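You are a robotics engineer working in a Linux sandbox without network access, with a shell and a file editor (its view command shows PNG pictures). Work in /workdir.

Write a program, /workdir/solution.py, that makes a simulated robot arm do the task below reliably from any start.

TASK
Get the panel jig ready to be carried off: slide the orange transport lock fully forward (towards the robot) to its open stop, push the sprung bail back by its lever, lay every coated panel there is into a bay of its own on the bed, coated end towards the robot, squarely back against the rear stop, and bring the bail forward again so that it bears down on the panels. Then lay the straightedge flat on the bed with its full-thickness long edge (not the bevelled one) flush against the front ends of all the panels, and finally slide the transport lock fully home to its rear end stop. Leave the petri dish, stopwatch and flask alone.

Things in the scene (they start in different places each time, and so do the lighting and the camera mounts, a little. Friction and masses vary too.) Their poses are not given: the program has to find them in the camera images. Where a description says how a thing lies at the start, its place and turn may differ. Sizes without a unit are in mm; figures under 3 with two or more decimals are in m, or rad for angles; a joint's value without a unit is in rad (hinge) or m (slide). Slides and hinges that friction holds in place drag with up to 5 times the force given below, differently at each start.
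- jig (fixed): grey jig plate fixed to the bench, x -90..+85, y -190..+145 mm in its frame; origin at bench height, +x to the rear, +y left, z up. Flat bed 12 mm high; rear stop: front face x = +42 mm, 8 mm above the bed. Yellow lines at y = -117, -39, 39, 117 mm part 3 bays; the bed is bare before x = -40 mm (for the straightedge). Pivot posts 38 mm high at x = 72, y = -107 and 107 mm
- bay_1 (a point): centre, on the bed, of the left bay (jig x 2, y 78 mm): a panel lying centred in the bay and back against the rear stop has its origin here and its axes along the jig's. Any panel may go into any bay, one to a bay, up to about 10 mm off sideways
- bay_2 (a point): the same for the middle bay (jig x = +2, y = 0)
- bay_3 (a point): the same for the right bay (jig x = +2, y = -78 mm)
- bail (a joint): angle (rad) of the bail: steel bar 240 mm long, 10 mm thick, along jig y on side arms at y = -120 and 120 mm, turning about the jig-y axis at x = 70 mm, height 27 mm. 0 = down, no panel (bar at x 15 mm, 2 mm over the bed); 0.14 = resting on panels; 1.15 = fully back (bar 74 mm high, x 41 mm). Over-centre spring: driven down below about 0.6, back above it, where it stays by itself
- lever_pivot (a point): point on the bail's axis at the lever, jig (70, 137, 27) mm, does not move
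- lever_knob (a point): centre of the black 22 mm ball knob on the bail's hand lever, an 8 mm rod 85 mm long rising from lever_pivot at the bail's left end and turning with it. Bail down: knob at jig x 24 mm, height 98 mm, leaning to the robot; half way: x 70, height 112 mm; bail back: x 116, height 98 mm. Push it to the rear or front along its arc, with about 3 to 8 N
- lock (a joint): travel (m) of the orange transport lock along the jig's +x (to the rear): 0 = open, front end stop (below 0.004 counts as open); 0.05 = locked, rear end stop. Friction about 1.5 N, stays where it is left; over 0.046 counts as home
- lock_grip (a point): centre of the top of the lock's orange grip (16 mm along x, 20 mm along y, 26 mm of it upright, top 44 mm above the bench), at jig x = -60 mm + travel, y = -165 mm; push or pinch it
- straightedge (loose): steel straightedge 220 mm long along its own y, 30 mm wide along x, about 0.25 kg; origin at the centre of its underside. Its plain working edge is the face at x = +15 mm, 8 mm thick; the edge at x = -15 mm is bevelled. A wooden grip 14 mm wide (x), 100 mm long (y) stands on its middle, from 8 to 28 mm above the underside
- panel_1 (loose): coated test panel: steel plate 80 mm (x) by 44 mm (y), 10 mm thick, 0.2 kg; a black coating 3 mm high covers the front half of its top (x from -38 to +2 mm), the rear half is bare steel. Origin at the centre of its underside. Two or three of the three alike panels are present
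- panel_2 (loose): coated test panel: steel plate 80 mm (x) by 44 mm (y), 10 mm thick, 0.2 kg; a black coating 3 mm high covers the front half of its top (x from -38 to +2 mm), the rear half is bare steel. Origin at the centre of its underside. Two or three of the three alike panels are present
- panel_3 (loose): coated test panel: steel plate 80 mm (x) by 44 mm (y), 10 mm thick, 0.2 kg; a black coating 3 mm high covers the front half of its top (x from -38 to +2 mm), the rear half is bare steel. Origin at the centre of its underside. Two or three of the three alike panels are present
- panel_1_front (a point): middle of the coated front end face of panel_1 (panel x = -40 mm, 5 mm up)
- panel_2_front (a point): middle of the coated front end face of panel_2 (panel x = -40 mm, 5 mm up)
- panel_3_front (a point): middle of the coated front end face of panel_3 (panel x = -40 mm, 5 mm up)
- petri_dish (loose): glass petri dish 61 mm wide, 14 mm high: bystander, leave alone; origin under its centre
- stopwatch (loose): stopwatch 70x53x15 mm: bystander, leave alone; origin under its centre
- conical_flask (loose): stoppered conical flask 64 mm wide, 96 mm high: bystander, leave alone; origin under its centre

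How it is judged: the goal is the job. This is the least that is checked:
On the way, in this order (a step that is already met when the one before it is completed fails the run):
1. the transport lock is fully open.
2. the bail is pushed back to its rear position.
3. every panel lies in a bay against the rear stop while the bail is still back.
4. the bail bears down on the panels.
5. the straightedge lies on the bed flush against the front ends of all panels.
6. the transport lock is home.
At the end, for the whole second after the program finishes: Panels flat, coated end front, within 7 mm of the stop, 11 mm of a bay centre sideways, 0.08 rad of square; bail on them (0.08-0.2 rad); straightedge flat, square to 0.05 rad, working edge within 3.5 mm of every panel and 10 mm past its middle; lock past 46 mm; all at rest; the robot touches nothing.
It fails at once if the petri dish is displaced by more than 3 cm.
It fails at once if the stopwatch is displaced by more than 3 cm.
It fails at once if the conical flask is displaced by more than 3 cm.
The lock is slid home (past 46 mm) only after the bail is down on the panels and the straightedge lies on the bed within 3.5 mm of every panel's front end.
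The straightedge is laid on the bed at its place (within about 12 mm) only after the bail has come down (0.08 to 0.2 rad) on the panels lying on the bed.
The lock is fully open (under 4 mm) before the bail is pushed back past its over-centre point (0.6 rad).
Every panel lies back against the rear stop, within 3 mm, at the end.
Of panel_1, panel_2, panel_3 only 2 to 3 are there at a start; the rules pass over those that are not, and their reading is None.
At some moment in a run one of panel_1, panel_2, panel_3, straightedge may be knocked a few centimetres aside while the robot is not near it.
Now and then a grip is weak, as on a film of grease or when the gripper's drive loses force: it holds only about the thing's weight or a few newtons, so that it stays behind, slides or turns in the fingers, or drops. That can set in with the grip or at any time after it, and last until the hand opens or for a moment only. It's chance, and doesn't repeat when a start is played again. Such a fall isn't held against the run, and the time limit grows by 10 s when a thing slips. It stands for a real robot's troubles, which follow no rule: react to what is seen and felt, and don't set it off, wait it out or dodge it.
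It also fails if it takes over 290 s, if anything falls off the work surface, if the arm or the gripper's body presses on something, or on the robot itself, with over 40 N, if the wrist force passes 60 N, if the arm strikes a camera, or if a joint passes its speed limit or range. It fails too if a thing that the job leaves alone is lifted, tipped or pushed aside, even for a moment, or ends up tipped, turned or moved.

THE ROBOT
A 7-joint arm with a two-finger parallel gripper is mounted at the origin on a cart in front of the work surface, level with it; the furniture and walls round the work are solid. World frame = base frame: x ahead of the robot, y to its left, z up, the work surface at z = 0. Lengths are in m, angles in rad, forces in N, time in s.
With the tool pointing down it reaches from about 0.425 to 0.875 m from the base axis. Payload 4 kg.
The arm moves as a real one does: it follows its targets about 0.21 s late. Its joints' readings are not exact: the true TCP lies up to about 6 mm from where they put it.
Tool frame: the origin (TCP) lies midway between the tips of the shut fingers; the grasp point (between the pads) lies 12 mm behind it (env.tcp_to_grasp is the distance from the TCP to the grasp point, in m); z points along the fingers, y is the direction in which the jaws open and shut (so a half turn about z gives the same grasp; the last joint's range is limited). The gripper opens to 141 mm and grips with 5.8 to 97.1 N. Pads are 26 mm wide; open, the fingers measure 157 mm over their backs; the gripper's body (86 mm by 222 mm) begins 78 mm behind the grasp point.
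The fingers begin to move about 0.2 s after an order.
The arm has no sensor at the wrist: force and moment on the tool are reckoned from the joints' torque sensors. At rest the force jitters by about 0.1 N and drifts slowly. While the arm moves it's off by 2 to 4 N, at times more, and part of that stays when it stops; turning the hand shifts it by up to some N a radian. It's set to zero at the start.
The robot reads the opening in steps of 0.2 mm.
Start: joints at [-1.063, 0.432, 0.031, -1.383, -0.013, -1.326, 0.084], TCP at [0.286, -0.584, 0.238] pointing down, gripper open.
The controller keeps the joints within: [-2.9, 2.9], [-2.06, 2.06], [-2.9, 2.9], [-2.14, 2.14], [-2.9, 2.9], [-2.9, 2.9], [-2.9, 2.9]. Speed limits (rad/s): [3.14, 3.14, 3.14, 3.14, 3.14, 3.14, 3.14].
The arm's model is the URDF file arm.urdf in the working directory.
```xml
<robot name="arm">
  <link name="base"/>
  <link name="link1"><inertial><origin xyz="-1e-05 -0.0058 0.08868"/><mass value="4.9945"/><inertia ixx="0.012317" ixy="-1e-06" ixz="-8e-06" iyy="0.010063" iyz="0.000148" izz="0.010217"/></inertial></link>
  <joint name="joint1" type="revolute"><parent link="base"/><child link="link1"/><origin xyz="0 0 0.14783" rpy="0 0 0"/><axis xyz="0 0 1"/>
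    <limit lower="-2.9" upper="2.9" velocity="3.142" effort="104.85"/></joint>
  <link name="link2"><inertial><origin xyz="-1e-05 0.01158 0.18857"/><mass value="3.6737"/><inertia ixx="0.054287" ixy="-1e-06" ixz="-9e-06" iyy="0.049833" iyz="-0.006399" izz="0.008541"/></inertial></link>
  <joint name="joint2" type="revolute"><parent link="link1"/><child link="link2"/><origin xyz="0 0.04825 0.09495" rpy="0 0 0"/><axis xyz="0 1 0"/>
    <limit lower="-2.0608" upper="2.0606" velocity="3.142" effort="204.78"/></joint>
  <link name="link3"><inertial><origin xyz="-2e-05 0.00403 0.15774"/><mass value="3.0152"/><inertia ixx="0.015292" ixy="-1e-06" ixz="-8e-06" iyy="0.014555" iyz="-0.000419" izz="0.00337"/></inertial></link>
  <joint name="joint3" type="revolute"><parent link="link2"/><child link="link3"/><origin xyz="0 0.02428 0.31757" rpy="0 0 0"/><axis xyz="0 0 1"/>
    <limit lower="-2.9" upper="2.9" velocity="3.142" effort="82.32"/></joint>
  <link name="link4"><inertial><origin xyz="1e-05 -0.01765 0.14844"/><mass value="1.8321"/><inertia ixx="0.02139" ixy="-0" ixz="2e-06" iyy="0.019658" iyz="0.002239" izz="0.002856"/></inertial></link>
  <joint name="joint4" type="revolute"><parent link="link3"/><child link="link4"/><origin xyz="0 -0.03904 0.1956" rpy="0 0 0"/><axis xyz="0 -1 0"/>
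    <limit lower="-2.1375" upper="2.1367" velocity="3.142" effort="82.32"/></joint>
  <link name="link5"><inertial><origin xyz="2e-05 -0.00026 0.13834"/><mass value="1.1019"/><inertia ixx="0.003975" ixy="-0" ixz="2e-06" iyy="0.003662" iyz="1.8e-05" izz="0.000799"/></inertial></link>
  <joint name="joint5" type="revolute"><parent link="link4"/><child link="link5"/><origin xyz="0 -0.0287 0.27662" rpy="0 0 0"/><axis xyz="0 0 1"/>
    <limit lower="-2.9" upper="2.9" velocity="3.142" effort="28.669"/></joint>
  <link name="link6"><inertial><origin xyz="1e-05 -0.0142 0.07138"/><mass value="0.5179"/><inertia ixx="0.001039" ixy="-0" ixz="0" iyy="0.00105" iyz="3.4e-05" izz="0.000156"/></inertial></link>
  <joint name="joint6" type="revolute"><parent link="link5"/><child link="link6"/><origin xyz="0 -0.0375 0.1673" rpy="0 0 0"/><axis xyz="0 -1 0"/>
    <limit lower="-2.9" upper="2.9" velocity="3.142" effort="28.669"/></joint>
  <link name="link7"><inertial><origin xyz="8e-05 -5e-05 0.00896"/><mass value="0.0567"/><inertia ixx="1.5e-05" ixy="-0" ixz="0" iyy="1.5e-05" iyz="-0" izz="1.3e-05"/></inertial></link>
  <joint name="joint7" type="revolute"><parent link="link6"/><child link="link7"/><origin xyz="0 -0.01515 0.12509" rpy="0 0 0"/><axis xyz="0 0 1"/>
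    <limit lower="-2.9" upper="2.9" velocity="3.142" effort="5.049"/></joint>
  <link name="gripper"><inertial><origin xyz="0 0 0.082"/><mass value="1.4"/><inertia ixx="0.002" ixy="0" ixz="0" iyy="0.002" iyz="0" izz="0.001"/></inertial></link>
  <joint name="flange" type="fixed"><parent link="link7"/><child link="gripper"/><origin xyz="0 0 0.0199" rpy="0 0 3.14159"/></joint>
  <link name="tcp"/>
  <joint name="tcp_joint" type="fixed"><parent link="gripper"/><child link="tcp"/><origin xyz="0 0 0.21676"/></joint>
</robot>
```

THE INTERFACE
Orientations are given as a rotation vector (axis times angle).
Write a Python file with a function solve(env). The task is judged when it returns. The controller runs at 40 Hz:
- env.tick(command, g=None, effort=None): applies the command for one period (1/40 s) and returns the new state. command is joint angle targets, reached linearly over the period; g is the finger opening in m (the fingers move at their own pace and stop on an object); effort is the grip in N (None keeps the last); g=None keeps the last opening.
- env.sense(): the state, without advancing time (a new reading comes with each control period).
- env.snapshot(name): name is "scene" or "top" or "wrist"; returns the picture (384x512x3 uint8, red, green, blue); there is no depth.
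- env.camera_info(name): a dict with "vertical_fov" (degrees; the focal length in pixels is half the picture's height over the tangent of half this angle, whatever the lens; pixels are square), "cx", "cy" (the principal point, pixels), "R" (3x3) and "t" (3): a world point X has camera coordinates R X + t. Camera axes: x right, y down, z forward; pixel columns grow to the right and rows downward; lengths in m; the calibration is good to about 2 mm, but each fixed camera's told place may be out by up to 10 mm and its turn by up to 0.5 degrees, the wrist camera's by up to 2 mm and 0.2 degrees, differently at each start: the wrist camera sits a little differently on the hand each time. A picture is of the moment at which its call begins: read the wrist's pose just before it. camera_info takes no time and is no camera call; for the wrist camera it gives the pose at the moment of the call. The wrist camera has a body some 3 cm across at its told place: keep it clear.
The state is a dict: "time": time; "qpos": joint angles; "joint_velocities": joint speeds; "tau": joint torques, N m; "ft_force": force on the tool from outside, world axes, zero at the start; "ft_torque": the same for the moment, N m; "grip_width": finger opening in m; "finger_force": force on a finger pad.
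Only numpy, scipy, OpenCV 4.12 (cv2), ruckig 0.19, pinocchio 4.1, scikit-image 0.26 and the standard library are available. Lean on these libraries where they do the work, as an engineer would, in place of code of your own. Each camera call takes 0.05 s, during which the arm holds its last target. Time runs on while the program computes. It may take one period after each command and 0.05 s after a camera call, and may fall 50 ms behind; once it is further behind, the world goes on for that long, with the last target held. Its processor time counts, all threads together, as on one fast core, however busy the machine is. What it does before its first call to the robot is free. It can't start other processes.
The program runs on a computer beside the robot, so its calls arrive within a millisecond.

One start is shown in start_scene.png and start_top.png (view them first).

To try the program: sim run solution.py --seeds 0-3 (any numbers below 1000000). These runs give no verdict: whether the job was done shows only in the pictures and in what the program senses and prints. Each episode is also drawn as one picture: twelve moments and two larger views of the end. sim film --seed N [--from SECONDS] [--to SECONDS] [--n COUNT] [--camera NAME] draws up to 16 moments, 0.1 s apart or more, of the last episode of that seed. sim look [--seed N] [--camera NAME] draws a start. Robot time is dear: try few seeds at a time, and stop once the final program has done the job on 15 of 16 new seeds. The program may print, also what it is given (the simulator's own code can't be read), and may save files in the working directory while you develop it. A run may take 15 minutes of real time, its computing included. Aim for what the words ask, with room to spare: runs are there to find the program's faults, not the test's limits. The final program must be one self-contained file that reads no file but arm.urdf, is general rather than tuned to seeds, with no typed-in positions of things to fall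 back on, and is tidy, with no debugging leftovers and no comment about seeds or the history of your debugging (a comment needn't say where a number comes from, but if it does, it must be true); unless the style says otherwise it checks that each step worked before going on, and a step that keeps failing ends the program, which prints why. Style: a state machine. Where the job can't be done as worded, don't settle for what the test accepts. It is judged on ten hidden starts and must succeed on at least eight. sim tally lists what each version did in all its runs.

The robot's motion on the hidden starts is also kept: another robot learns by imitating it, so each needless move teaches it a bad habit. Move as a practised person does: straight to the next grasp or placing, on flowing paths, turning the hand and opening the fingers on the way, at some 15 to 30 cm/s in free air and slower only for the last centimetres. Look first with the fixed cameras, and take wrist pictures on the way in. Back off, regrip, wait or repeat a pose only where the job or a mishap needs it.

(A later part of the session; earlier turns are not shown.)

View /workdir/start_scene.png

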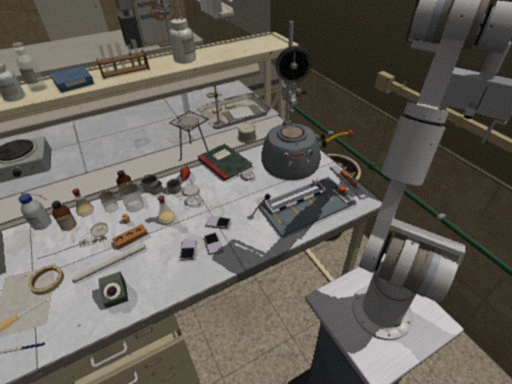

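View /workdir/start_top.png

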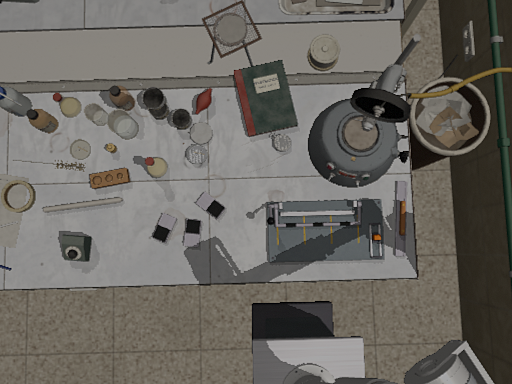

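```bash
cd /workdir; cat > dev/p0_head.py <<'E'
"""Load the panel jig: lock open, bail back, panels in, bail down, straightedge on, lock home.

The fixed cameras find everything roughly, the wrist camera refines each pose on the way in, and
the last millimetres against a stop are felt.  `Job` is the state machine, `Arm` moves the hand,
and the functions on `View` measure things.  A pose is an array (x, y, z, yaw), in m and rad.
"""
from dataclasses import dataclass
from enum import Enum, auto

import cv2
import numpy as np
import pinocchio as pin
import ruckig
from scipy.optimize import least_squares, linear_sum_assignment

# The jig, in its own frame.
PLATE_X, PLATE_Y, BED = (-0.090, 0.085), (-0.190, 0.145), 0.012
LINES_Y, LINES_X, LINE_WIDTH = (-0.117, -0.039, 0.039, 0.117), (-0.040, 0.042), 0.003
BAY_X, BAYS_Y = 0.002, (-0.078, 0.0, 0.078)
PIVOT, LEVER_LENGTH, LEVER_LEAN, KNOB_RADIUS = np.array([0.070, 0.137, 0.027]), 0.085, 0.575, 0.011
BAIL_ON_PANELS, BAIL_OVER_CENTRE, BAIL_BACK = 0.14, 0.6, 1.15
LOCK_OPEN_X, LOCK_Y, LOCK_TRAVEL = -0.060, -0.165, 0.050
PANEL_FRONTS_X = -0.038

# Boxes (x0, x1, y0, y1, z0, z1), each in the frame of its own thing.
LOCK_GRIP = (-0.008, 0.008, -0.010, 0.010, 0.018, 0.044)
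PANEL = (-0.040, 0.040, -0.022, 0.022, 0.0, 0.010)
COATING = (-0.038, 0.002, -0.0205, 0.0205, 0.010, 0.013)
BLADE = (-0.015, 0.015, -0.110, 0.110, 0.0, 0.008)
WOODEN_GRIP = (-0.007, 0.007, -0.050, 0.050, 0.008, 0.028)
COATING_X = (COATING[0] + COATING[1]) / 2
FLASK_HEIGHT, FLASK_RADIUS, STOPPER_RADIUS = 0.096, 0.032, 0.013

# The robot.
PERIOD = 1 / 40
REACH_X, REACH_Y = (0.30, 0.85), (-0.45, 0.65)      # the part of the bench that is searched
PAD_HALF, FINGER_THICKNESS = 0.013, 0.008
BODY_HALF_X, BODY_HALF_Y, BODY_HEIGHT = 0.043, 0.111, 0.0895


class Mishap(Exception):
    """A step did not work; the state machine may try again."""


# ---------------------------------------------------------------- plane geometry

def wrap(angle):
    return (angle + np.pi) % (2 * np.pi) - np.pi


def turn(yaw):
    c, s = np.cos(yaw), np.sin(yaw)
    return np.array([[c, -s, 0], [s, c, 0], [0, 0, 1]])


def to_world(frame, points):
    return np.asarray(points) @ turn(frame[3]).T + frame[:3]


def to_local(frame, points):
    return (np.asarray(points) - frame[:3]) @ turn(frame[3])


def compose(frame, x=0.0, y=0.0, z=0.0, yaw=0.0):
    """The world pose of a pose given in `frame`."""
    return np.append(to_world(frame, (x, y, z)), frame[3] + yaw)


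def relative(frame, pose):
    """A world pose as seen from `frame`."""
    return np.append(to_local(frame, pose[:3]), wrap(pose[3] - frame[3]))


def grid(xs, ys, zs):
    return np.stack(np.meshgrid(xs, ys, zs, indexing="ij"), -1).reshape(-1, 3)


def box_gap(frame, half_x, half_y, points):
    """Horizontal distance of each point from a rectangle centred on `frame`."""
    excess = np.abs(to_local(frame, points)[..., :2]) - (half_x, half_y)
    return np.linalg.norm(np.maximum(excess, 0), axis=-1)


def knob_at(angle):
    """Centre of the lever's knob, in the jig frame, for a bail angle."""
    lean = angle - LEVER_LEAN
    return PIVOT + LEVER_LENGTH * np.array([np.sin(lean), 0, np.cos(lean)])


E
cat > dev/p1_vision.py <<'E'
# ---------------------------------------------------------------- vision

class View:
    """One calibrated picture, with layers that shadows change little or only by a constant."""

    def __init__(self, info, picture):
        rotation, shift = np.asarray(info["R"]), np.asarray(info["t"])
        focal = picture.shape[0] / 2 / np.tan(np.radians(info["vertical_fov"]) / 2)
        lens = np.array([[focal, 0, info["cx"]], [0, focal, info["cy"]], [0, 0, 1]])
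        self.matrix = lens @ np.column_stack([rotation, shift])
        self.eye, self.focal = -rotation.T @ shift, focal
        red, green, blue = cv2.split(cv2.GaussianBlur(picture.astype(np.float32), (3, 3), 0.6))
        grey = (red + green + blue) / 3 + 10
        self.grey = grey
        self.dark = -np.log(grey)
        self.yellow = (np.minimum(red, green) - blue) / grey
        self.orange = (red - blue) / grey
        self.red = (red - green) / grey
        self.clear = np.ones(grey.shape, np.float32)

    def project(self, points):
        pixels = points @ self.matrix[:, :3].T + self.matrix[:, 3]
        return pixels[..., :2] / pixels[..., 2:]

    def pixel_size(self, point):
        return np.linalg.norm(point - self.eye) / self.focal

    def onto(self, points, height):
        """Where the lines of sight through the points meet a level plane."""
        rays = points - self.eye
        return self.eye + rays * ((height - self.eye[2]) / rays[..., 2])[..., None]

    def hide(self, corners):
        """Mark the pixels covered by a convex body as unusable."""
        cv2.fillConvexPoly(self.clear, cv2.convexHull(self.project(corners).astype(np.int32)), 0)

    def sample(self, layer, points):
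        """The layer's values at world points; NaN where the camera cannot see."""
        pixels = self.project(points).astype(np.float32).reshape(-1, points.shape[-2], 2)
        values = cv2.remap(layer, pixels, None, cv2.INTER_LINEAR)
        values[cv2.remap(self.clear, pixels, None, cv2.INTER_LINEAR) < 0.99] = np.nan
        return values.reshape(points.shape[:-1])

    def plan(self, layer, frame, shape, step):
        """The layer seen from straight above, centred on `frame`: rows along x, columns along y."""
        plane = np.zeros((4, 3))
        plane[:3, :2] = turn(frame[3])[:, [1, 0]] * step
        plane[:, 2] = np.append(plan_point(frame, shape, step, 0, 0), 1)
        return cv2.warpPerspective(layer, self.matrix @ plane, shape[::-1],
                                   flags=cv2.WARP_INVERSE_MAP | cv2.INTER_LINEAR,
                                   borderMode=cv2.BORDER_REPLICATE)


def plan_point(frame, shape, step, row, column):
    """The world point that a pixel of a plan shows."""
    return to_world(frame, ((row - shape[0] // 2) * step, (column - shape[1] // 2) * step, 0))


def search_area(height, step, around=None, radius=0.11):
    """Frame and shape of a plan of the reachable bench, or of the surroundings of a point."""
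    if around is not None:
        return np.array([*around[:2], height, 0]), (int(2 * radius / step),) * 2
    frame = np.array([np.mean(REACH_X), np.mean(REACH_Y), height, 0])
    return frame, (int(np.ptp(REACH_X) / step), int(np.ptp(REACH_Y) / step))


def edge(start, end, pitch):
    """Probes (position, outward normal) along an edge that has its body on the left."""
    start, end = np.array(start), np.array(end)
    length = np.linalg.norm(end - start)
    count = max(1, round(length / pitch))
    points = start + np.outer((np.arange(count) + 0.5) / count, end - start)
    return np.hstack([points, np.tile(np.cross(end - start, (0, 0, 1)) / length, (count, 1))])


def outline(box, eye=None, pitch=0.006):
    """Probes round a box: along its top edges, or along its silhouette as seen from `eye`."""
    x0, x1, y0, y1, z0, z1 = box
    corners = [(x0, y0), (x1, y0), (x1, y1), (x0, y1)]
    probes = np.vstack([edge((*corners[i - 1], z1), (*corners[i], z1), pitch) for i in range(4)])
    if eye is not None:
        probes[np.sum((eye - probes[:, :3]) * probes[:, 3:], axis=1) > 0, 2] = z0
    return probes


def steps_across(view, layer, pose, probes, offsets):
    """How much the layer falls outwards across each probe, at each offset from it."""
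    pixel = view.pixel_size(pose[:3])
    points, normals = to_world(pose, probes[:, :3]), probes[:, 3:] @ turn(pose[3]).T
    along = np.cross(normals, (0, 0, 1))[:, None] * np.array([-1e-3, 0, 1e-3])[:, None]
    spots = points[:, None, None] + normals[:, None, None] * offsets[:, None, None] + along[:, None]
    across = normals[:, None, None] * pixel
    inner, outer = view.sample(layer, spots - across), view.sample(layer, spots + across)
    return (inner - outer).mean(axis=2), (inner + outer).mean(axis=2) / 2


def fit_edges(view, layer, probes, guess, reach, least_step, height_spread=1e-5, ratio=False):
    """Move a pose until its probes lie on the layer's edges.

    Returns the pose and the share of all probes that found their edge there.  With `ratio`, a
    step counts relative to the layer's level.
    """
    pose, share = guess.copy(), 0.0
    pixel = view.pixel_size(guess[:3])
    spread = np.array([0.01, 0.01, height_spread, 0.1])
    for window in np.geomspace(max(reach, 2 * pixel), 2 * pixel, 3):
        offsets = np.linspace(-window, window, 2 * int(window / pixel * 1.5) + 3)
        steps, levels = steps_across(view, layer, pose, probes, offsets)
        steps = np.nan_to_num(steps)
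        best = np.argmax(steps * (1 - 0.5 * (offsets / window) ** 2), axis=1)
        rows, best = np.arange(len(probes)), np.clip(best, 1, len(offsets) - 2)
        before, peak, after = (steps[rows, best + i] for i in (-1, 0, 1))
        level = np.abs(levels[rows, best]) if ratio else 1.0
        found = (peak > least_step * level) & (before != 0) & (after != 0)
        if found.sum() < 5:
            return guess, 0.0
        between = np.clip((after - before) / np.maximum(4 * peak - 2 * (before + after), 1e-6), -1, 1)
        shift = (offsets[best] + between * (offsets[1] - offsets[0]))[found, None]
        points, normals = probes[found, :3], probes[found, 3:]
        seen = to_world(pose, points + normals * shift)

        def errors(trial):
            local = to_local(trial, view.onto(seen, trial[2] + points[:, 2]))
            return np.append(np.sum((local - points) * normals, axis=1) / pixel, (trial - guess) / spread / 2)

        result = least_squares(errors, pose, loss="cauchy", f_scale=window / pixel / 4,
                               x_scale=(1, 1, 1, 20), max_nfev=6)
        pose, share = result.x, np.sum(np.abs(result.fun[:-4]) < 1.2) / len(probes)
    return pose, share


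def find_jig(view):
    """The jig's pose from its four yellow lines, anywhere within reach; None if they are not seen."""
    step = 0.002
    frame, shape = search_area(BED, step)
    ridges = cv2.morphologyEx(view.plan(view.yellow, frame, shape, step), cv2.MORPH_TOPHAT, np.ones((7, 7)))
    ridges = np.minimum(ridges, 0.4)
    best, pose = 0.35, None
    cells = grid(np.arange(-50, 51) * step, np.arange(-70, 71) * step, [0]).reshape(101, 141, 3)
    for yaw in np.arange(-0.45, 0.46, 0.03):
        x, y, _ = np.moveaxis(cells @ turn(yaw), -1, 0)
        off_line = np.min(np.abs(y[..., None] - LINES_Y), axis=-1)
        lines = np.exp(-(off_line / 0.003) ** 2) * (x > LINES_X[0]) * (x < LINES_X[1])
        match = cv2.matchTemplate(ridges, lines.astype(np.float32), cv2.TM_CCOEFF_NORMED)
        _, score, _, (column, row) = cv2.minMaxLoc(match)
        if score > best:
            best, pose = score, np.array([*plan_point(frame, shape, step, row + 50, column + 70)[:2], 0, yaw])
    return pose


def refine_jig(view, guess, reach, height_spread):
    """The jig's pose from the edges and the front ends of the yellow lines in a wrist picture."""
    probes = []
    for y in LINES_Y:
        left, right = y + LINE_WIDTH / 2, y - LINE_WIDTH / 2
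        probes += [edge((LINES_X[0], right, BED), (LINES_X[1], right, BED), 0.008),
                   edge((LINES_X[1], left, BED), (LINES_X[0], left, BED), 0.008),
                   np.repeat(edge((LINES_X[0], left, BED), (LINES_X[0], right, BED), 1), 2, axis=0)]
    probes, pose = np.vstack(probes), guess
    for window in (reach, reach / 2):
        pose, share = fit_edges(view, view.yellow, probes, pose, window, 0.15, height_spread)
    return pose, share


def blobs(view, mask, height, around=None, radius=0.11):
    """(pose, length, width) of each patch of a pixel mask, as if it lay at the given height."""
    step = 0.001 if around is not None else 0.002
    frame, shape = search_area(height, step, around, radius)
    plan = view.plan(mask.astype(np.float32), frame, shape, step) > 0.5
    for contour in cv2.findContours(plan.astype(np.uint8), cv2.RETR_EXTERNAL, cv2.CHAIN_APPROX_SIMPLE)[0]:
        (column, row), (across, along), degrees = cv2.minAreaRect(contour)
        yaw = -np.radians(degrees) + (np.pi / 2 if along > across else 0)
        yield (np.append(plan_point(frame, shape, step, row, column), yaw),
               (max(across, along) + 1) * step, (min(across, along) + 1) * step)


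def measure_lock(view, jig):
    """The lock's travel from its orange grip; None if it is not seen."""
    middle = to_world(jig, (LOCK_OPEN_X + LOCK_TRAVEL / 2, LOCK_Y, 0))
    patches = blobs(view, (view.orange > 0.8) & (view.red > 0.45), jig[2] + 0.036, middle, 0.06)
    patches = [p for p, length, width in patches
               if width > 0.008 and length < 0.045 and abs(relative(jig, p)[1] - LOCK_Y) < 0.015]
    if not patches:
        return None
    guess = compose(jig, relative(jig, patches[0])[0], LOCK_Y)
    probes = outline(LOCK_GRIP, to_local(guess, view.eye), 0.003)
    pose, share = fit_edges(view, view.orange, probes, guess, 0.007, 0.25)
    return relative(jig, pose)[0] - LOCK_OPEN_X if share > 0.25 else None


def measure_bail(view, jig):
    """The bail's angle from where the black knob is on its arc; None if it is not seen."""
    angles = np.arange(-0.06, BAIL_BACK + 0.07, 0.01)
    knobs = to_world(jig, [knob_at(angle) for angle in angles])
    sight = knobs - view.eye
    sight /= np.linalg.norm(sight, axis=1, keepdims=True)
    side = np.cross(sight, (1, 0, 0))
    side /= np.linalg.norm(side, axis=1, keepdims=True)
    round_ = np.linspace(0, 2 * np.pi, 20, endpoint=False)[:, None]
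    rim = side[:, None] * np.cos(round_) + np.cross(sight, side)[:, None] * np.sin(round_)
    centres = knobs[:, None] + np.outer(np.linspace(-0.004, 0.004, 9), turn(jig[3])[:, 1])[:, None, None]
    blur = 1.5 * view.pixel_size(knobs[0])
    steps = (view.sample(view.dark, centres + rim * (KNOB_RADIUS - blur))
             - view.sample(view.dark, centres + rim * (KNOB_RADIUS + blur)))
    scores = np.tanh(np.nan_to_num(steps) / 0.6).mean(axis=2).max(axis=0)
    return angles[scores.argmax()] if scores.max() > 0.4 else None


def find_stoppers(view):
    """Centres of the red stoppers that top the flasks."""
    patches = blobs(view, (view.red > 0.35) & (view.yellow < 0.25), FLASK_HEIGHT - 0.004)
    return [pose[:3] for pose, length, width in patches if width > 0.014 and length < 0.036]


def find_coatings(view, height, around=None):
    """(score, pose) of the dark squares as large as a coating, best first; yaw modulo a quarter turn."""
    step, inner, outer = 0.0025, 6, 10
    frame, shape = search_area(height, step, around)
    yaws = np.arange(9) * np.pi / 18
    found = []
    for yaw in yaws:
        turned = np.append(frame[:3], yaw)
        size = tuple(int(n) for n in np.abs(turn(yaw)[:2, :2]) @ shape)
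        dark = view.plan(view.dark, turned, size, step)
        middle = cv2.blur(dark, (7, 7))
        sides = []
        for axis, kernel in enumerate(((13, 1), (1, 13))):
            strip = cv2.blur(dark, kernel)
            for sign in (-1, 1):
                inside = np.minimum(np.roll(strip, sign * inner, axis), middle + 0.1)
                sides.append(np.tanh((inside - np.roll(strip, sign * outer, axis)) / 0.7))
        score = (sum(sides) / 4 + np.minimum.reduce(sides)) / 2
        for row, column in np.argwhere((score > 0.3) & (score == cv2.dilate(score, np.ones((9, 9))))):
            point = plan_point(turned, size, step, row, column)
            if np.all(np.abs(point - frame[:3])[:2] < np.multiply(shape, step / 2) - 0.02):
                found.append((float(score[row, column]), np.append(point, yaw)))
    kept = []
    for score, pose in sorted(found, key=lambda item: -item[0]):
        if all(np.linalg.norm(pose[:2] - other[:2]) > 0.03 for _, other in kept):
            kept.append((score, pose))
    return kept


def refine_panel(view, guess, reach=0.004, height_spread=1e-5):
    """A panel's pose from the outline of its coating."""
    probes = outline(COATING, to_local(guess, view.eye), 0.005)
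    return fit_edges(view, -view.grey, probes, guess, reach, 0.12, height_spread, ratio=True)


def turned_about_coating(pose):
    """The four poses of a panel that put its coating in the same place."""
    centre = compose(pose, COATING_X)
    return [compose(compose(centre, yaw=i * np.pi / 2), -COATING_X) for i in range(4)]


def steel_evidence(view, pose):
    """How well the outline of a panel's bare half shows."""
    probes = outline((0.008, *PANEL[1:]), pitch=0.005)
    probes = probes[probes[:, 3] > -0.5]
    offsets = np.linspace(-1, 1, 5) * max(view.pixel_size(pose[:3]) * 0.8, 0.0015)
    sides = []
    for normal in np.unique(probes[:, 3:], axis=0):
        side = probes[np.all(probes[:, 3:] == normal, axis=1)]
        steps = np.stack([np.nan_to_num(steps_across(view, layer, pose, side, offsets)[0])
                          for layer in (view.dark, view.orange, view.red)])
        sides.append(np.tanh(np.linalg.norm(np.median(steps, axis=1), axis=0).max() / 0.08))
    return np.mean(sides)


def find_panels(view, support, around=None):
    """Every panel in a picture, as (score, its four possible poses, the evidence for each).

    `support` gives the height of the surface under a point.
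    """
    panels = []
    level = support(around) if around is not None else 0.0
    for score, square in find_coatings(view, level + COATING[5], around)[:5]:
        height = support(square[:3])
        square[:3] = view.onto(square[:3], height + COATING[5])
        pose, share = refine_panel(view, compose(square, -COATING_X, z=-COATING[5]))
        inside = to_world(pose, grid(COATING_X + np.array([-0.01, 0, 0.01]), [-0.01, 0, 0.01], [COATING[5]]))
        tint = np.nan_to_num(view.sample(view.orange, inside)).mean()
        if share > 0.55 and abs(tint) < 0.25:
            poses = turned_about_coating(pose)
            panels.append((score * share, poses, np.array([steel_evidence(view, p) for p in poses])))
    return panels


def find_straightedge(view, support, around=None):
    """The straightedge's pose from its wooden grip, yaw modulo a half turn; None if it is not seen."""
    level = support(around) if around is not None else 0.0
    wood = (view.orange > 0.5) & (view.red > 0.28)
    best, result = 0.45, None
    for patch, length, width in blobs(view, wood, level + 0.022, around, 0.16):
        if 0.07 < length < 0.125 and 0.009 < width < 0.032:
            height = support(patch[:3])
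            guess = np.array([*view.onto(patch[:3], height + 0.022)[:2], height, patch[3]])
            pose, share = refine_straightedge(view, guess)
            if share > best:
                best, result = share, pose
    return result


def refine_straightedge(view, guess, reach=0.006):
    probes = outline(WOODEN_GRIP, to_local(guess, view.eye), 0.005)
    return fit_edges(view, view.orange, probes, guess, reach, 0.15)


def bevel_evidence(view, pose):
    """Positive if the bevel is on the pose's -x side: a slope is shaded unlike the flat middle."""
    lengthwise = np.concatenate([np.linspace(-0.106, -0.062, 30), np.linspace(0.062, 0.106, 30)])
    contrasts = []
    for side in (-1, 1):
        shades = [view.sample(view.dark, to_world(pose, grid(side * np.array(xs), lengthwise, [z])))
                  .reshape(len(xs), -1).mean(axis=0)
                  for xs, z in (((0.0, 0.002, 0.004), BLADE[5]), ((0.010, 0.011, 0.012), BLADE[5] - 0.001))]
        change = shades[1] - shades[0]
        change = change[np.isfinite(change)]
        if len(change) < 8:
            return 0.0
        contrasts.append(abs(np.median(change)))
    return contrasts[0] - contrasts[1]


E
cat > dev/t_top.py <<'E'
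import pickle,glob,time,sys
exec(open('dev/p0_head.py').read()+open('dev/p1_vision.py').read())
cv2.setNumThreads(1)
np.set_printoptions(precision=3,suppress=True,linewidth=170)
def draw(im,v,pose,box,col,k=1):
    pts=to_world(pose,[(box[0],box[2],box[5]),(box[1],box[2],box[5]),(box[1],box[3],box[5]),(box[0],box[3],box[5])])
    cv2.polylines(im,[(((v.project(pts)+.5)*k-.5)*16).astype(np.int32)],True,col,1,cv2.LINE_AA,4)
if __name__=='__main__':
  ims=[]
  for f in sorted(glob.glob('data/starts/*.pkl')):
    d=pickle.load(open(f,'rb')); t0=time.process_time(); v=View(*d['top'])
    jig=find_jig(v); t1=time.process_time(); ps=find_panels(v,lambda p:0.); t2=time.process_time(); se=find_straightedge(v,lambda p:0.)
    print(f[-7:-4],jig,'lock %.3f'%(measure_lock(v,jig) or -1),'bail %.2f'%(measure_bail(v,jig) or 0),se,'bev %.2f'%bevel_evidence(v,se),len(find_stoppers(v)),'t %.2f %.2f'%(t1-t0,t2-t1))
    im=cv2.resize(d['top'][1][...,::-1],None,fx=2,fy=2,interpolation=cv2.INTER_CUBIC)
    for sc,poses,ev in ps:
        print('      %.2f'%sc,poses[ev.argmax()],np.sort(ev)[::-1]); draw(im,v,poses[ev.argmax()],PANEL,(0,0,255),2)
    draw(im,v,jig,(*PLATE_X,*PLATE_Y,0,BED),(0,255,0),2); draw(im,v,se,BLADE,(255,0,0),2)
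    for s in find_stoppers(v): cv2.circle(im,tuple((v.project(s)*2).astype(int)),8,(255,255,0))
    ims.append(cv2.resize(im[270:590,220:860],None,fx=.75,fy=.75,interpolation=cv2.INTER_AREA))
  cv2.imwrite('m.png',np.vstack([np.hstack(ims[i:i+4]) for i in range(0,36,4)]))
E
python dev/t_top.py
```

View /workdir/m.png

```text
000 [ 0.489  0.026  0.    -0.09 ] lock 0.045 bail 0.02 [ 0.509 -0.272 -0.     1.509] bev 0.10 1 t 0.20 0.20
      0.97 [ 0.482  0.265 -0.     4.417] [0.817 0.38  0.355 0.087]
      0.96 [ 0.613  0.34  -0.     4.756] [0.869 0.374 0.162 0.129]
      0.92 [ 0.499  0.364 -0.     5.752] [0.782 0.239 0.072 0.053]
      0.48 [ 0.809 -0.259  0.     1.333] [0.819 0.752 0.656 0.444]
      0.42 [ 0.825 -0.23   0.     4.532] [1.    0.99  0.907 0.561]
001 [ 0.451 -0.02   0.     0.12 ] lock 0.049 bail 0.06 [ 0.431 -0.268 -0.    -1.595] bev -0.01 1 t 0.17 0.19
      0.97 [0.516 0.224 0.    0.687] [0.945 0.166 0.088 0.066]
      0.97 [0.504 0.348 0.    4.705] [0.92  0.354 0.173 0.117]
      0.48 [ 0.792 -0.239  0.     1.434] [0.833 0.786 0.736 0.421]
      0.35 [ 0.813 -0.196  0.     4.673] [0.99  0.703 0.629 0.545]
      0.32 [0.812 0.348 0.    5.419] [0.576 0.5   0.376 0.333]
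002 [0.505 0.048 0.    0.03 ] lock 0.047 bail 0.04 [ 0.461 -0.266 -0.     1.49 ] bev 0.22 1 t 0.17 0.19
      0.79 [0.491 0.331 0.    3.29 ] [0.787 0.467 0.379 0.175]
      0.56 [0.529 0.428 0.    0.55 ] [0.613 0.223 0.17  0.068]
      0.80 [0.416 0.475 0.    0.301] [0.645 0.091 0.056 0.05 ]
      0.38 [ 0.814 -0.248  0.     1.463] [0.989 0.779 0.658 0.532]
      0.37 [ 0.827 -0.211  0.     4.925] [1.    0.997 0.895 0.591]
003 [ 0.433 -0.026  0.     0.09 ] lock 0.045 bail 0.06 [ 0.461 -0.281 -0.    -1.564] bev -0.11 1 t 0.16 0.17
      0.97 [ 0.388  0.304 -0.     5.687] [0.867 0.107 0.106 0.095]
      0.92 [0.428 0.527 0.    1.683] [0.854 0.182 0.136 0.122]
      0.47 [ 0.802 -0.257  0.     1.424] [0.899 0.751 0.715 0.666]
004 [ 0.463  0.004  0.    -0.09 ] lock 0.046 bail 0.02 [ 0.479 -0.263 -0.    -1.442] bev -0.04 1 t 0.17 0.19
      0.98 [ 0.532  0.413 -0.     4.529] [0.918 0.416 0.019 0.011]
      0.97 [ 0.478  0.274 -0.     0.849] [0.715 0.028 0.019 0.014]
      0.97 [ 0.469  0.47  -0.     1.362] [0.845 0.463 0.059 0.013]
      0.48 [ 0.787 -0.246  0.     1.41 ] [0.921 0.719 0.718 0.54 ]
      0.39 [ 0.807 -0.212  0.     4.686] [0.825 0.67  0.659 0.641]
005 [0.499 0.058 0.    0.06 ] lock 0.036 bail 0.04 [ 0.795  0.147  0.    -1.382] bev -0.02 1 t 0.17 0.19
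      0.98 [ 0.39   0.368 -0.     5.749] [0.803 0.098 0.047 0.039]
      0.97 [ 0.528  0.287 -0.     1.462] [0.804 0.38  0.063 0.06 ]
      0.97 [ 0.561  0.437 -0.     1.683] [0.779 0.323 0.069 0.067]
      0.40 [ 0.803 -0.294  0.     5.131] [0.973 0.861 0.703 0.406]
006 [0.473 0.052 0.    0.09 ] lock -1.000 bail 0.04 [ 0.452 -0.192 -0.    -1.471] bev -0.08 1 t 0.17 0.18
      0.90 [ 0.498  0.454 -0.     4.883] [0.799 0.027 0.026 0.025]
      0.87 [0.435 0.331 0.    2.232] [0.687 0.094 0.052 0.039]
      0.85 [0.561 0.348 0.    0.424] [0.59  0.106 0.061 0.023]
      0.32 [ 0.841  0.415 -0.     0.483] [0.627 0.352 0.208 0.038]
007 [0.475 0.086 0.    0.03 ] lock 0.031 bail 0.07 [ 0.464 -0.281 -0.    -1.53 ] bev -0.05 1 t 0.17 0.18
      0.97 [ 0.434  0.409 -0.     6.074] [0.971 0.499 0.085 0.047]
      0.97 [0.451 0.508 0.    1.18 ] [0.959 0.367 0.119 0.083]
      0.49 [ 0.805 -0.258  0.     1.431] [0.858 0.759 0.513 0.48 ]
      0.35 [ 0.822 -0.228  0.     4.552] [0.999 0.998 0.903 0.595]
008 [0.465 0.002 0.    0.06 ] lock 0.033 bail 0.02 [ 0.454 -0.25  -0.     1.444] bev 0.08 1 t 0.17 0.19
      0.97 [ 0.441  0.238 -0.     1.314] [0.809 0.096 0.088 0.038]
      0.96 [ 0.477  0.366 -0.     2.329] [0.77  0.15  0.051 0.032]
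      0.90 [ 0.53   0.449 -0.     5.977] [0.772 0.206 0.141 0.067]
      0.45 [ 0.809 -0.264  0.     1.458] [0.999 0.834 0.642 0.482]
009 [ 0.491 -0.034  0.    -0.   ] lock 0.041 bail 0.02 [ 0.446 -0.286 -0.    -1.479] bev -0.03 1 t 0.24 0.18
      0.97 [ 0.46   0.485 -0.     4.417] [0.942 0.091 0.081 0.041]
      0.96 [0.52  0.341 0.    1.127] [0.869 0.158 0.132 0.088]
      0.45 [ 0.807 -0.194  0.     3.162] [0.997 0.976 0.685 0.536]
      0.31 [0.802 0.357 0.    3.434] [0.718 0.591 0.38  0.363]
010 [ 0.499  0.134  0.    -0.03 ] lock 0.031 bail 0.06 [ 0.459 -0.209 -0.     1.418] bev 0.15 1 t 0.17 0.17
      0.85 [0.572 0.346 0.    0.43 ] [0.936 0.463 0.145 0.104]
      0.84 [ 0.538  0.433 -0.     5.133] [0.961 0.14  0.139 0.109]
      0.53 [ 0.803 -0.244  0.     1.333] [0.818 0.707 0.696 0.595]
      0.38 [ 0.831 -0.183  0.     1.007] [0.877 0.873 0.783 0.696]
011 [ 0.445 -0.034  0.    -0.03 ] lock 0.033 bail 0.06 [ 0.5   -0.285 -0.     1.427] bev 0.21 1 t 0.17 0.16
      0.95 [ 0.395  0.229 -0.     0.581] [0.501 0.2   0.103 0.062]
      0.93 [ 0.508  0.374 -0.     5.74 ] [0.608 0.332 0.28  0.095]
012 [0.491 0.058 0.    0.03 ] lock 0.051 bail 0.00 [ 0.47  -0.263 -0.     1.434] bev 0.11 1 t 0.17 0.19
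      0.98 [ 0.542  0.299 -0.     3.077] [0.905 0.684 0.143 0.112]
      0.98 [ 0.432  0.359 -0.     0.766] [0.892 0.088 0.059 0.053]
      0.97 [ 0.424  0.455 -0.     0.185] [0.784 0.063 0.063 0.053]
      0.45 [ 0.803 -0.239  0.     1.402] [0.861 0.793 0.669 0.632]
      0.42 [ 0.827 -0.176  0.     1.332] [0.994 0.955 0.802 0.726]
013 [ 0.485 -0.01   0.    -0.09 ] lock 0.044 bail 0.04 [ 0.457 -0.286 -0.    -1.565] bev -0.08 1 t 0.17 0.16
      0.87 [ 0.445  0.486 -0.     5.613] [0.79  0.117 0.058 0.056]
      0.86 [ 0.406  0.313 -0.     2.783] [0.697 0.315 0.102 0.066]
      0.20 [ 0.834 -0.177  0.     1.351] [0.971 0.732 0.608 0.462]
014 [ 0.469  0.062  0.    -0.   ] lock 0.039 bail 0.02 [ 0.446 -0.188 -0.    -1.574] bev -0.11 1 t 0.17 0.17
      0.97 [ 0.646  0.221 -0.     0.898] [0.961 0.123 0.076 0.067]
      0.97 [ 0.5    0.306 -0.     3.448] [0.915 0.184 0.115 0.104]
015 [ 0.481  0.038  0.    -0.12 ] lock -1.000 bail 0.00 [ 0.459 -0.274 -0.    -1.424] bev -0.03 1 t 0.18 0.17
      0.85 [0.438 0.346 0.    4.737] [0.598 0.09  0.079 0.023]
      0.79 [0.555 0.36  0.    1.608] [0.485 0.343 0.337 0.043]
      0.79 [ 0.464  0.466 -0.     2.928] [0.606 0.037 0.019 0.017]
      0.27 [ 0.841  0.423 -0.     0.481] [0.585 0.342 0.237 0.055]
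016 [ 0.495  0.02   0.    -0.   ] lock 0.042 bail 0.00 [ 0.461 -0.284 -0.    -1.481] bev -0.09 1 t 0.18 0.19
      0.97 [ 0.502  0.271  0.    -0.038] [0.808 0.271 0.071 0.055]
      0.97 [ 0.429  0.437 -0.     3.514] [0.827 0.124 0.1   0.06 ]
      0.97 [0.391 0.352 0.    3.044] [0.778 0.277 0.104 0.09 ]
      0.47 [ 0.804 -0.257  0.     1.406] [0.929 0.789 0.628 0.556]
017 [ 0.479  0.002  0.    -0.03 ] lock 0.044 bail 0.04 [ 0.464 -0.257 -0.    -1.554] bev -0.05 1 t 0.17 0.21
      0.87 [0.369 0.24  0.    5.288] [0.886 0.205 0.117 0.064]
      0.85 [0.535 0.31  0.    5.988] [0.777 0.123 0.114 0.078]
      0.22 [ 0.832  0.421 -0.     0.447] [0.625 0.383 0.223 0.217]
      0.21 [ 0.818  0.609 -0.     4.034] [0.736 0.405 0.372 0.166]
018 [ 0.477  0.     0.    -0.06 ] lock 0.039 bail 0.04 [ 0.489 -0.271 -0.    -1.425] bev -0.06 1 t 0.18 0.18
      0.98 [ 0.395  0.433 -0.     4.55 ] [0.827 0.086 0.081 0.069]
      0.97 [ 0.441  0.312 -0.     6.006] [0.913 0.089 0.076 0.045]
      0.96 [ 0.611  0.252 -0.     2.047] [0.868 0.179 0.163 0.11 ]
      0.37 [ 0.81  -0.235  0.     1.478] [0.999 0.776 0.518 0.504]
019 [0.485 0.094 0.    0.03 ] lock 0.032 bail 0.03 [ 0.453 -0.193 -0.    -1.43 ] bev -0.19 1 t 0.17 0.18
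      0.83 [0.571 0.45  0.    1.461] [0.903 0.391 0.304 0.221]
      0.83 [0.485 0.418 0.    1.642] [0.844 0.247 0.177 0.07 ]
      0.48 [ 0.817 -0.23   0.     1.296] [0.871 0.757 0.714 0.268]
      0.25 [0.846 0.424 0.    0.022] [0.666 0.484 0.335 0.304]
020 [ 0.459 -0.032  0.    -0.06 ] lock -1.000 bail 0.04 [ 0.794  0.138  0.    -1.373] bev -0.01 1 t 0.18 0.19
      0.90 [ 0.465  0.372 -0.     5.83 ] [0.799 0.158 0.111 0.071]
      0.87 [ 0.514  0.236 -0.     2.2  ] [0.868 0.244 0.16  0.077]
      0.30 [0.807 0.329 0.    5.169] [0.76  0.385 0.373 0.129]
      0.27 [0.816 0.398 0.    4.228] [0.754 0.605 0.594 0.077]
021 [ 0.495 -0.014  0.    -0.06 ] lock 0.037 bail 0.04 [ 0.464 -0.252 -0.     1.446] bev 0.09 1 t 0.17 0.18
      0.83 [0.391 0.346 0.    2.419] [0.959 0.083 0.07  0.036]
      0.75 [0.53  0.398 0.    4.781] [0.949 0.184 0.179 0.072]
      0.27 [ 0.818 -0.214 -0.     4.231] [0.857 0.775 0.707 0.577]
022 [ 0.439 -0.046  0.    -0.03 ] lock 0.037 bail 0.04 [ 0.432 -0.289 -0.    -1.608] bev -0.01 1 t 0.17 0.19
      0.98 [ 0.443  0.205 -0.     0.177] [0.842 0.038 0.02  0.02 ]
      0.97 [ 0.533  0.257 -0.     1.782] [0.75  0.392 0.2   0.037]
      0.93 [0.545 0.425 0.    1.173] [0.627 0.128 0.126 0.105]
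      0.50 [ 0.796 -0.251  0.     1.286] [0.892 0.748 0.662 0.347]
      0.39 [ 0.809 -0.22   0.     4.582] [0.999 0.886 0.666 0.605]
023 [ 0.485  0.028  0.    -0.09 ] lock 0.033 bail 0.02 [ 0.442 -0.215 -0.    -1.558] bev -0.38 1 t 0.17 0.18
      0.95 [ 0.442  0.266 -0.     0.452] [0.799 0.11  0.108 0.095]
      0.94 [0.517 0.345 0.    2.646] [0.813 0.153 0.127 0.118]
      0.49 [ 0.817 -0.23   0.     4.304] [0.976 0.826 0.629 0.502]
      0.31 [0.817 0.365 0.    1.071] [0.711 0.555 0.33  0.179]
024 [0.459 0.056 0.    0.09 ] lock -1.000 bail 0.03 [ 0.451 -0.186 -0.    -1.589] bev -0.04 1 t 0.17 0.22
      0.93 [ 0.469  0.409 -0.     2.582] [0.684 0.079 0.024 0.024]
      0.95 [ 0.531  0.297 -0.     3.483] [0.833 0.305 0.021 0.019]
      0.93 [ 0.369  0.281 -0.     1.18 ] [0.732 0.256 0.023 0.017]
      0.47 [ 0.795 -0.234  0.     1.354] [0.867 0.725 0.708 0.548]
      0.42 [ 0.832  0.43  -0.     0.477] [0.846 0.344 0.254 0.05 ]
025 [ 0.473  0.09   0.    -0.03 ] lock 0.036 bail 0.04 [ 0.45  -0.252 -0.    -1.51 ] bev -0.10 1 t 0.17 0.16
      0.74 [0.586 0.397 0.    2.069] [0.945 0.198 0.171 0.122]
      0.72 [ 0.461  0.393 -0.     0.341] [0.845 0.121 0.073 0.062]
      0.26 [0.811 0.358 0.    0.667] [0.639 0.605 0.495 0.378]
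026 [0.447 0.046 0.    0.09 ] lock 0.032 bail 0.07 [ 0.433 -0.257 -0.    -1.427] bev -0.15 1 t 0.22 0.23
      0.92 [0.427 0.361 0.    1.569] [0.72  0.345 0.082 0.063]
      0.91 [0.577 0.268 0.    3.896] [0.858 0.182 0.178 0.083]
      0.91 [0.438 0.468 0.    2.572] [0.765 0.124 0.105 0.096]
      0.29 [ 0.83   0.422 -0.     0.455] [0.788 0.429 0.369 0.301]
027 [ 0.499  0.122  0.    -0.09 ] lock 0.050 bail 0.08 [ 0.454 -0.219 -0.    -1.545] bev -0.08 1 t 0.17 0.22
      0.97 [ 0.509  0.374 -0.     5.567] [0.85  0.386 0.116 0.082]
      0.93 [ 0.668  0.209 -0.     1.891] [0.9   0.274 0.204 0.106]
      0.96 [ 0.492  0.489 -0.     2.779] [0.897 0.255 0.169 0.141]
      0.38 [ 0.812 -0.251  0.     1.456] [0.988 0.929 0.724 0.573]
028 [0.493 0.004 0.    0.03 ] lock 0.052 bail -0.01 [ 0.444 -0.269 -0.    -1.426] bev -0.05 1 t 0.17 0.18
      0.98 [ 0.461  0.416 -0.     4.223] [0.91  0.175 0.111 0.1  ]
      0.98 [ 0.379  0.277 -0.     1.576] [0.71  0.63  0.369 0.099]
      0.96 [ 0.574  0.362 -0.     1.741] [0.66  0.371 0.119 0.058]
029 [ 0.463  0.042  0.    -0.06 ] lock 0.039 bail 0.03 [ 0.44  -0.241 -0.     1.511] bev 0.07 1 t 0.20 0.18
      0.97 [ 0.352  0.251 -0.     3.029] [0.724 0.716 0.4   0.118]
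      0.96 [ 0.457  0.37  -0.     3.337] [0.833 0.221 0.164 0.07 ]
      0.47 [ 0.799 -0.242  0.     1.398] [0.829 0.751 0.716 0.625]
      0.41 [ 0.814 -0.211  0.     4.537] [1.    0.675 0.655 0.541]
030 [0.489 0.056 0.    0.12 ] lock 0.037 bail 0.05 [ 0.471 -0.288 -0.    -1.49 ] bev 0.00 1 t 0.17 0.18
      0.91 [ 0.365  0.267 -0.     1.825] [0.829 0.654 0.349 0.092]
      0.89 [ 0.427  0.422 -0.     1.814] [0.894 0.149 0.115 0.071]
      0.87 [0.554 0.371 0.    4.084] [0.751 0.291 0.269 0.135]
031 [ 0.513  0.11   0.    -0.06 ] lock 0.040 bail 0.01 [ 0.446 -0.216 -0.    -1.45 ] bev -0.09 1 t 0.17 0.22
      0.98 [ 0.426  0.367 -0.     0.566] [0.857 0.116 0.05  0.041]
      0.91 [0.559 0.375 0.    5.576] [0.735 0.141 0.12  0.099]
      0.94 [0.471 0.5   0.    1.097] [0.754 0.121 0.118 0.058]
      0.41 [ 0.807 -0.203  0.     3.143] [0.999 0.998 0.68  0.639]
      0.36 [ 0.823 -0.255  0.     1.46 ] [1.    0.837 0.564 0.443]
032 [ 0.469  0.074  0.    -0.03 ] lock 0.042 bail 0.07 [ 0.482 -0.229 -0.     1.417] bev 0.11 1 t 0.17 0.19
      0.98 [ 0.494  0.367 -0.     4.944] [0.896 0.022 0.019 0.015]
      0.97 [ 0.391  0.298 -0.     1.803] [0.653 0.334 0.294 0.023]
      0.96 [ 0.48   0.529 -0.     5.642] [0.882 0.025 0.023 0.018]
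      0.47 [ 0.805 -0.233  0.     1.396] [0.764 0.743 0.737 0.636]
      0.39 [ 0.828 -0.17   0.     1.366] [0.999 0.962 0.78  0.642]
033 [ 0.451 -0.02   0.    -0.06 ] lock 0.045 bail 0.03 [ 0.435 -0.279 -0.    -1.44 ] bev -0.07 1 t 0.16 0.24
      0.98 [0.374 0.341 0.    5.018] [0.933 0.402 0.106 0.085]
      0.97 [ 0.492  0.29  -0.     2.271] [0.918 0.084 0.078 0.078]
      0.97 [0.513 0.406 0.    0.65 ] [0.962 0.178 0.029 0.029]
      0.44 [ 0.803 -0.246  0.     1.023] [0.915 0.728 0.577 0.501]
034 [ 0.457  0.008  0.    -0.   ] lock 0.034 bail 0.00 [ 0.455 -0.28  -0.     1.44 ] bev 0.11 1 t 0.24 0.20
      0.79 [0.433 0.282 0.    2.037] [0.654 0.224 0.198 0.09 ]
      0.75 [0.579 0.403 0.    0.56 ] [0.779 0.183 0.128 0.043]
      0.20 [ 0.834  0.413 -0.     0.374] [0.603 0.43  0.418 0.18 ]
035 [ 0.423 -0.01   0.     0.09 ] lock 0.041 bail 0.01 [ 0.439 -0.264 -0.    -1.456] bev -0.14 1 t 0.17 0.17
      0.83 [0.464 0.231 0.    5.307] [0.866 0.136 0.116 0.096]
      0.80 [0.582 0.233 0.    0.119] [0.863 0.13  0.088 0.08 ]
      0.75 [0.545 0.373 0.    5.614] [0.9   0.156 0.128 0.087]
      0.21 [ 0.463  0.12  -0.     6.221] [0.991 0.688 0.425 0.052]
```

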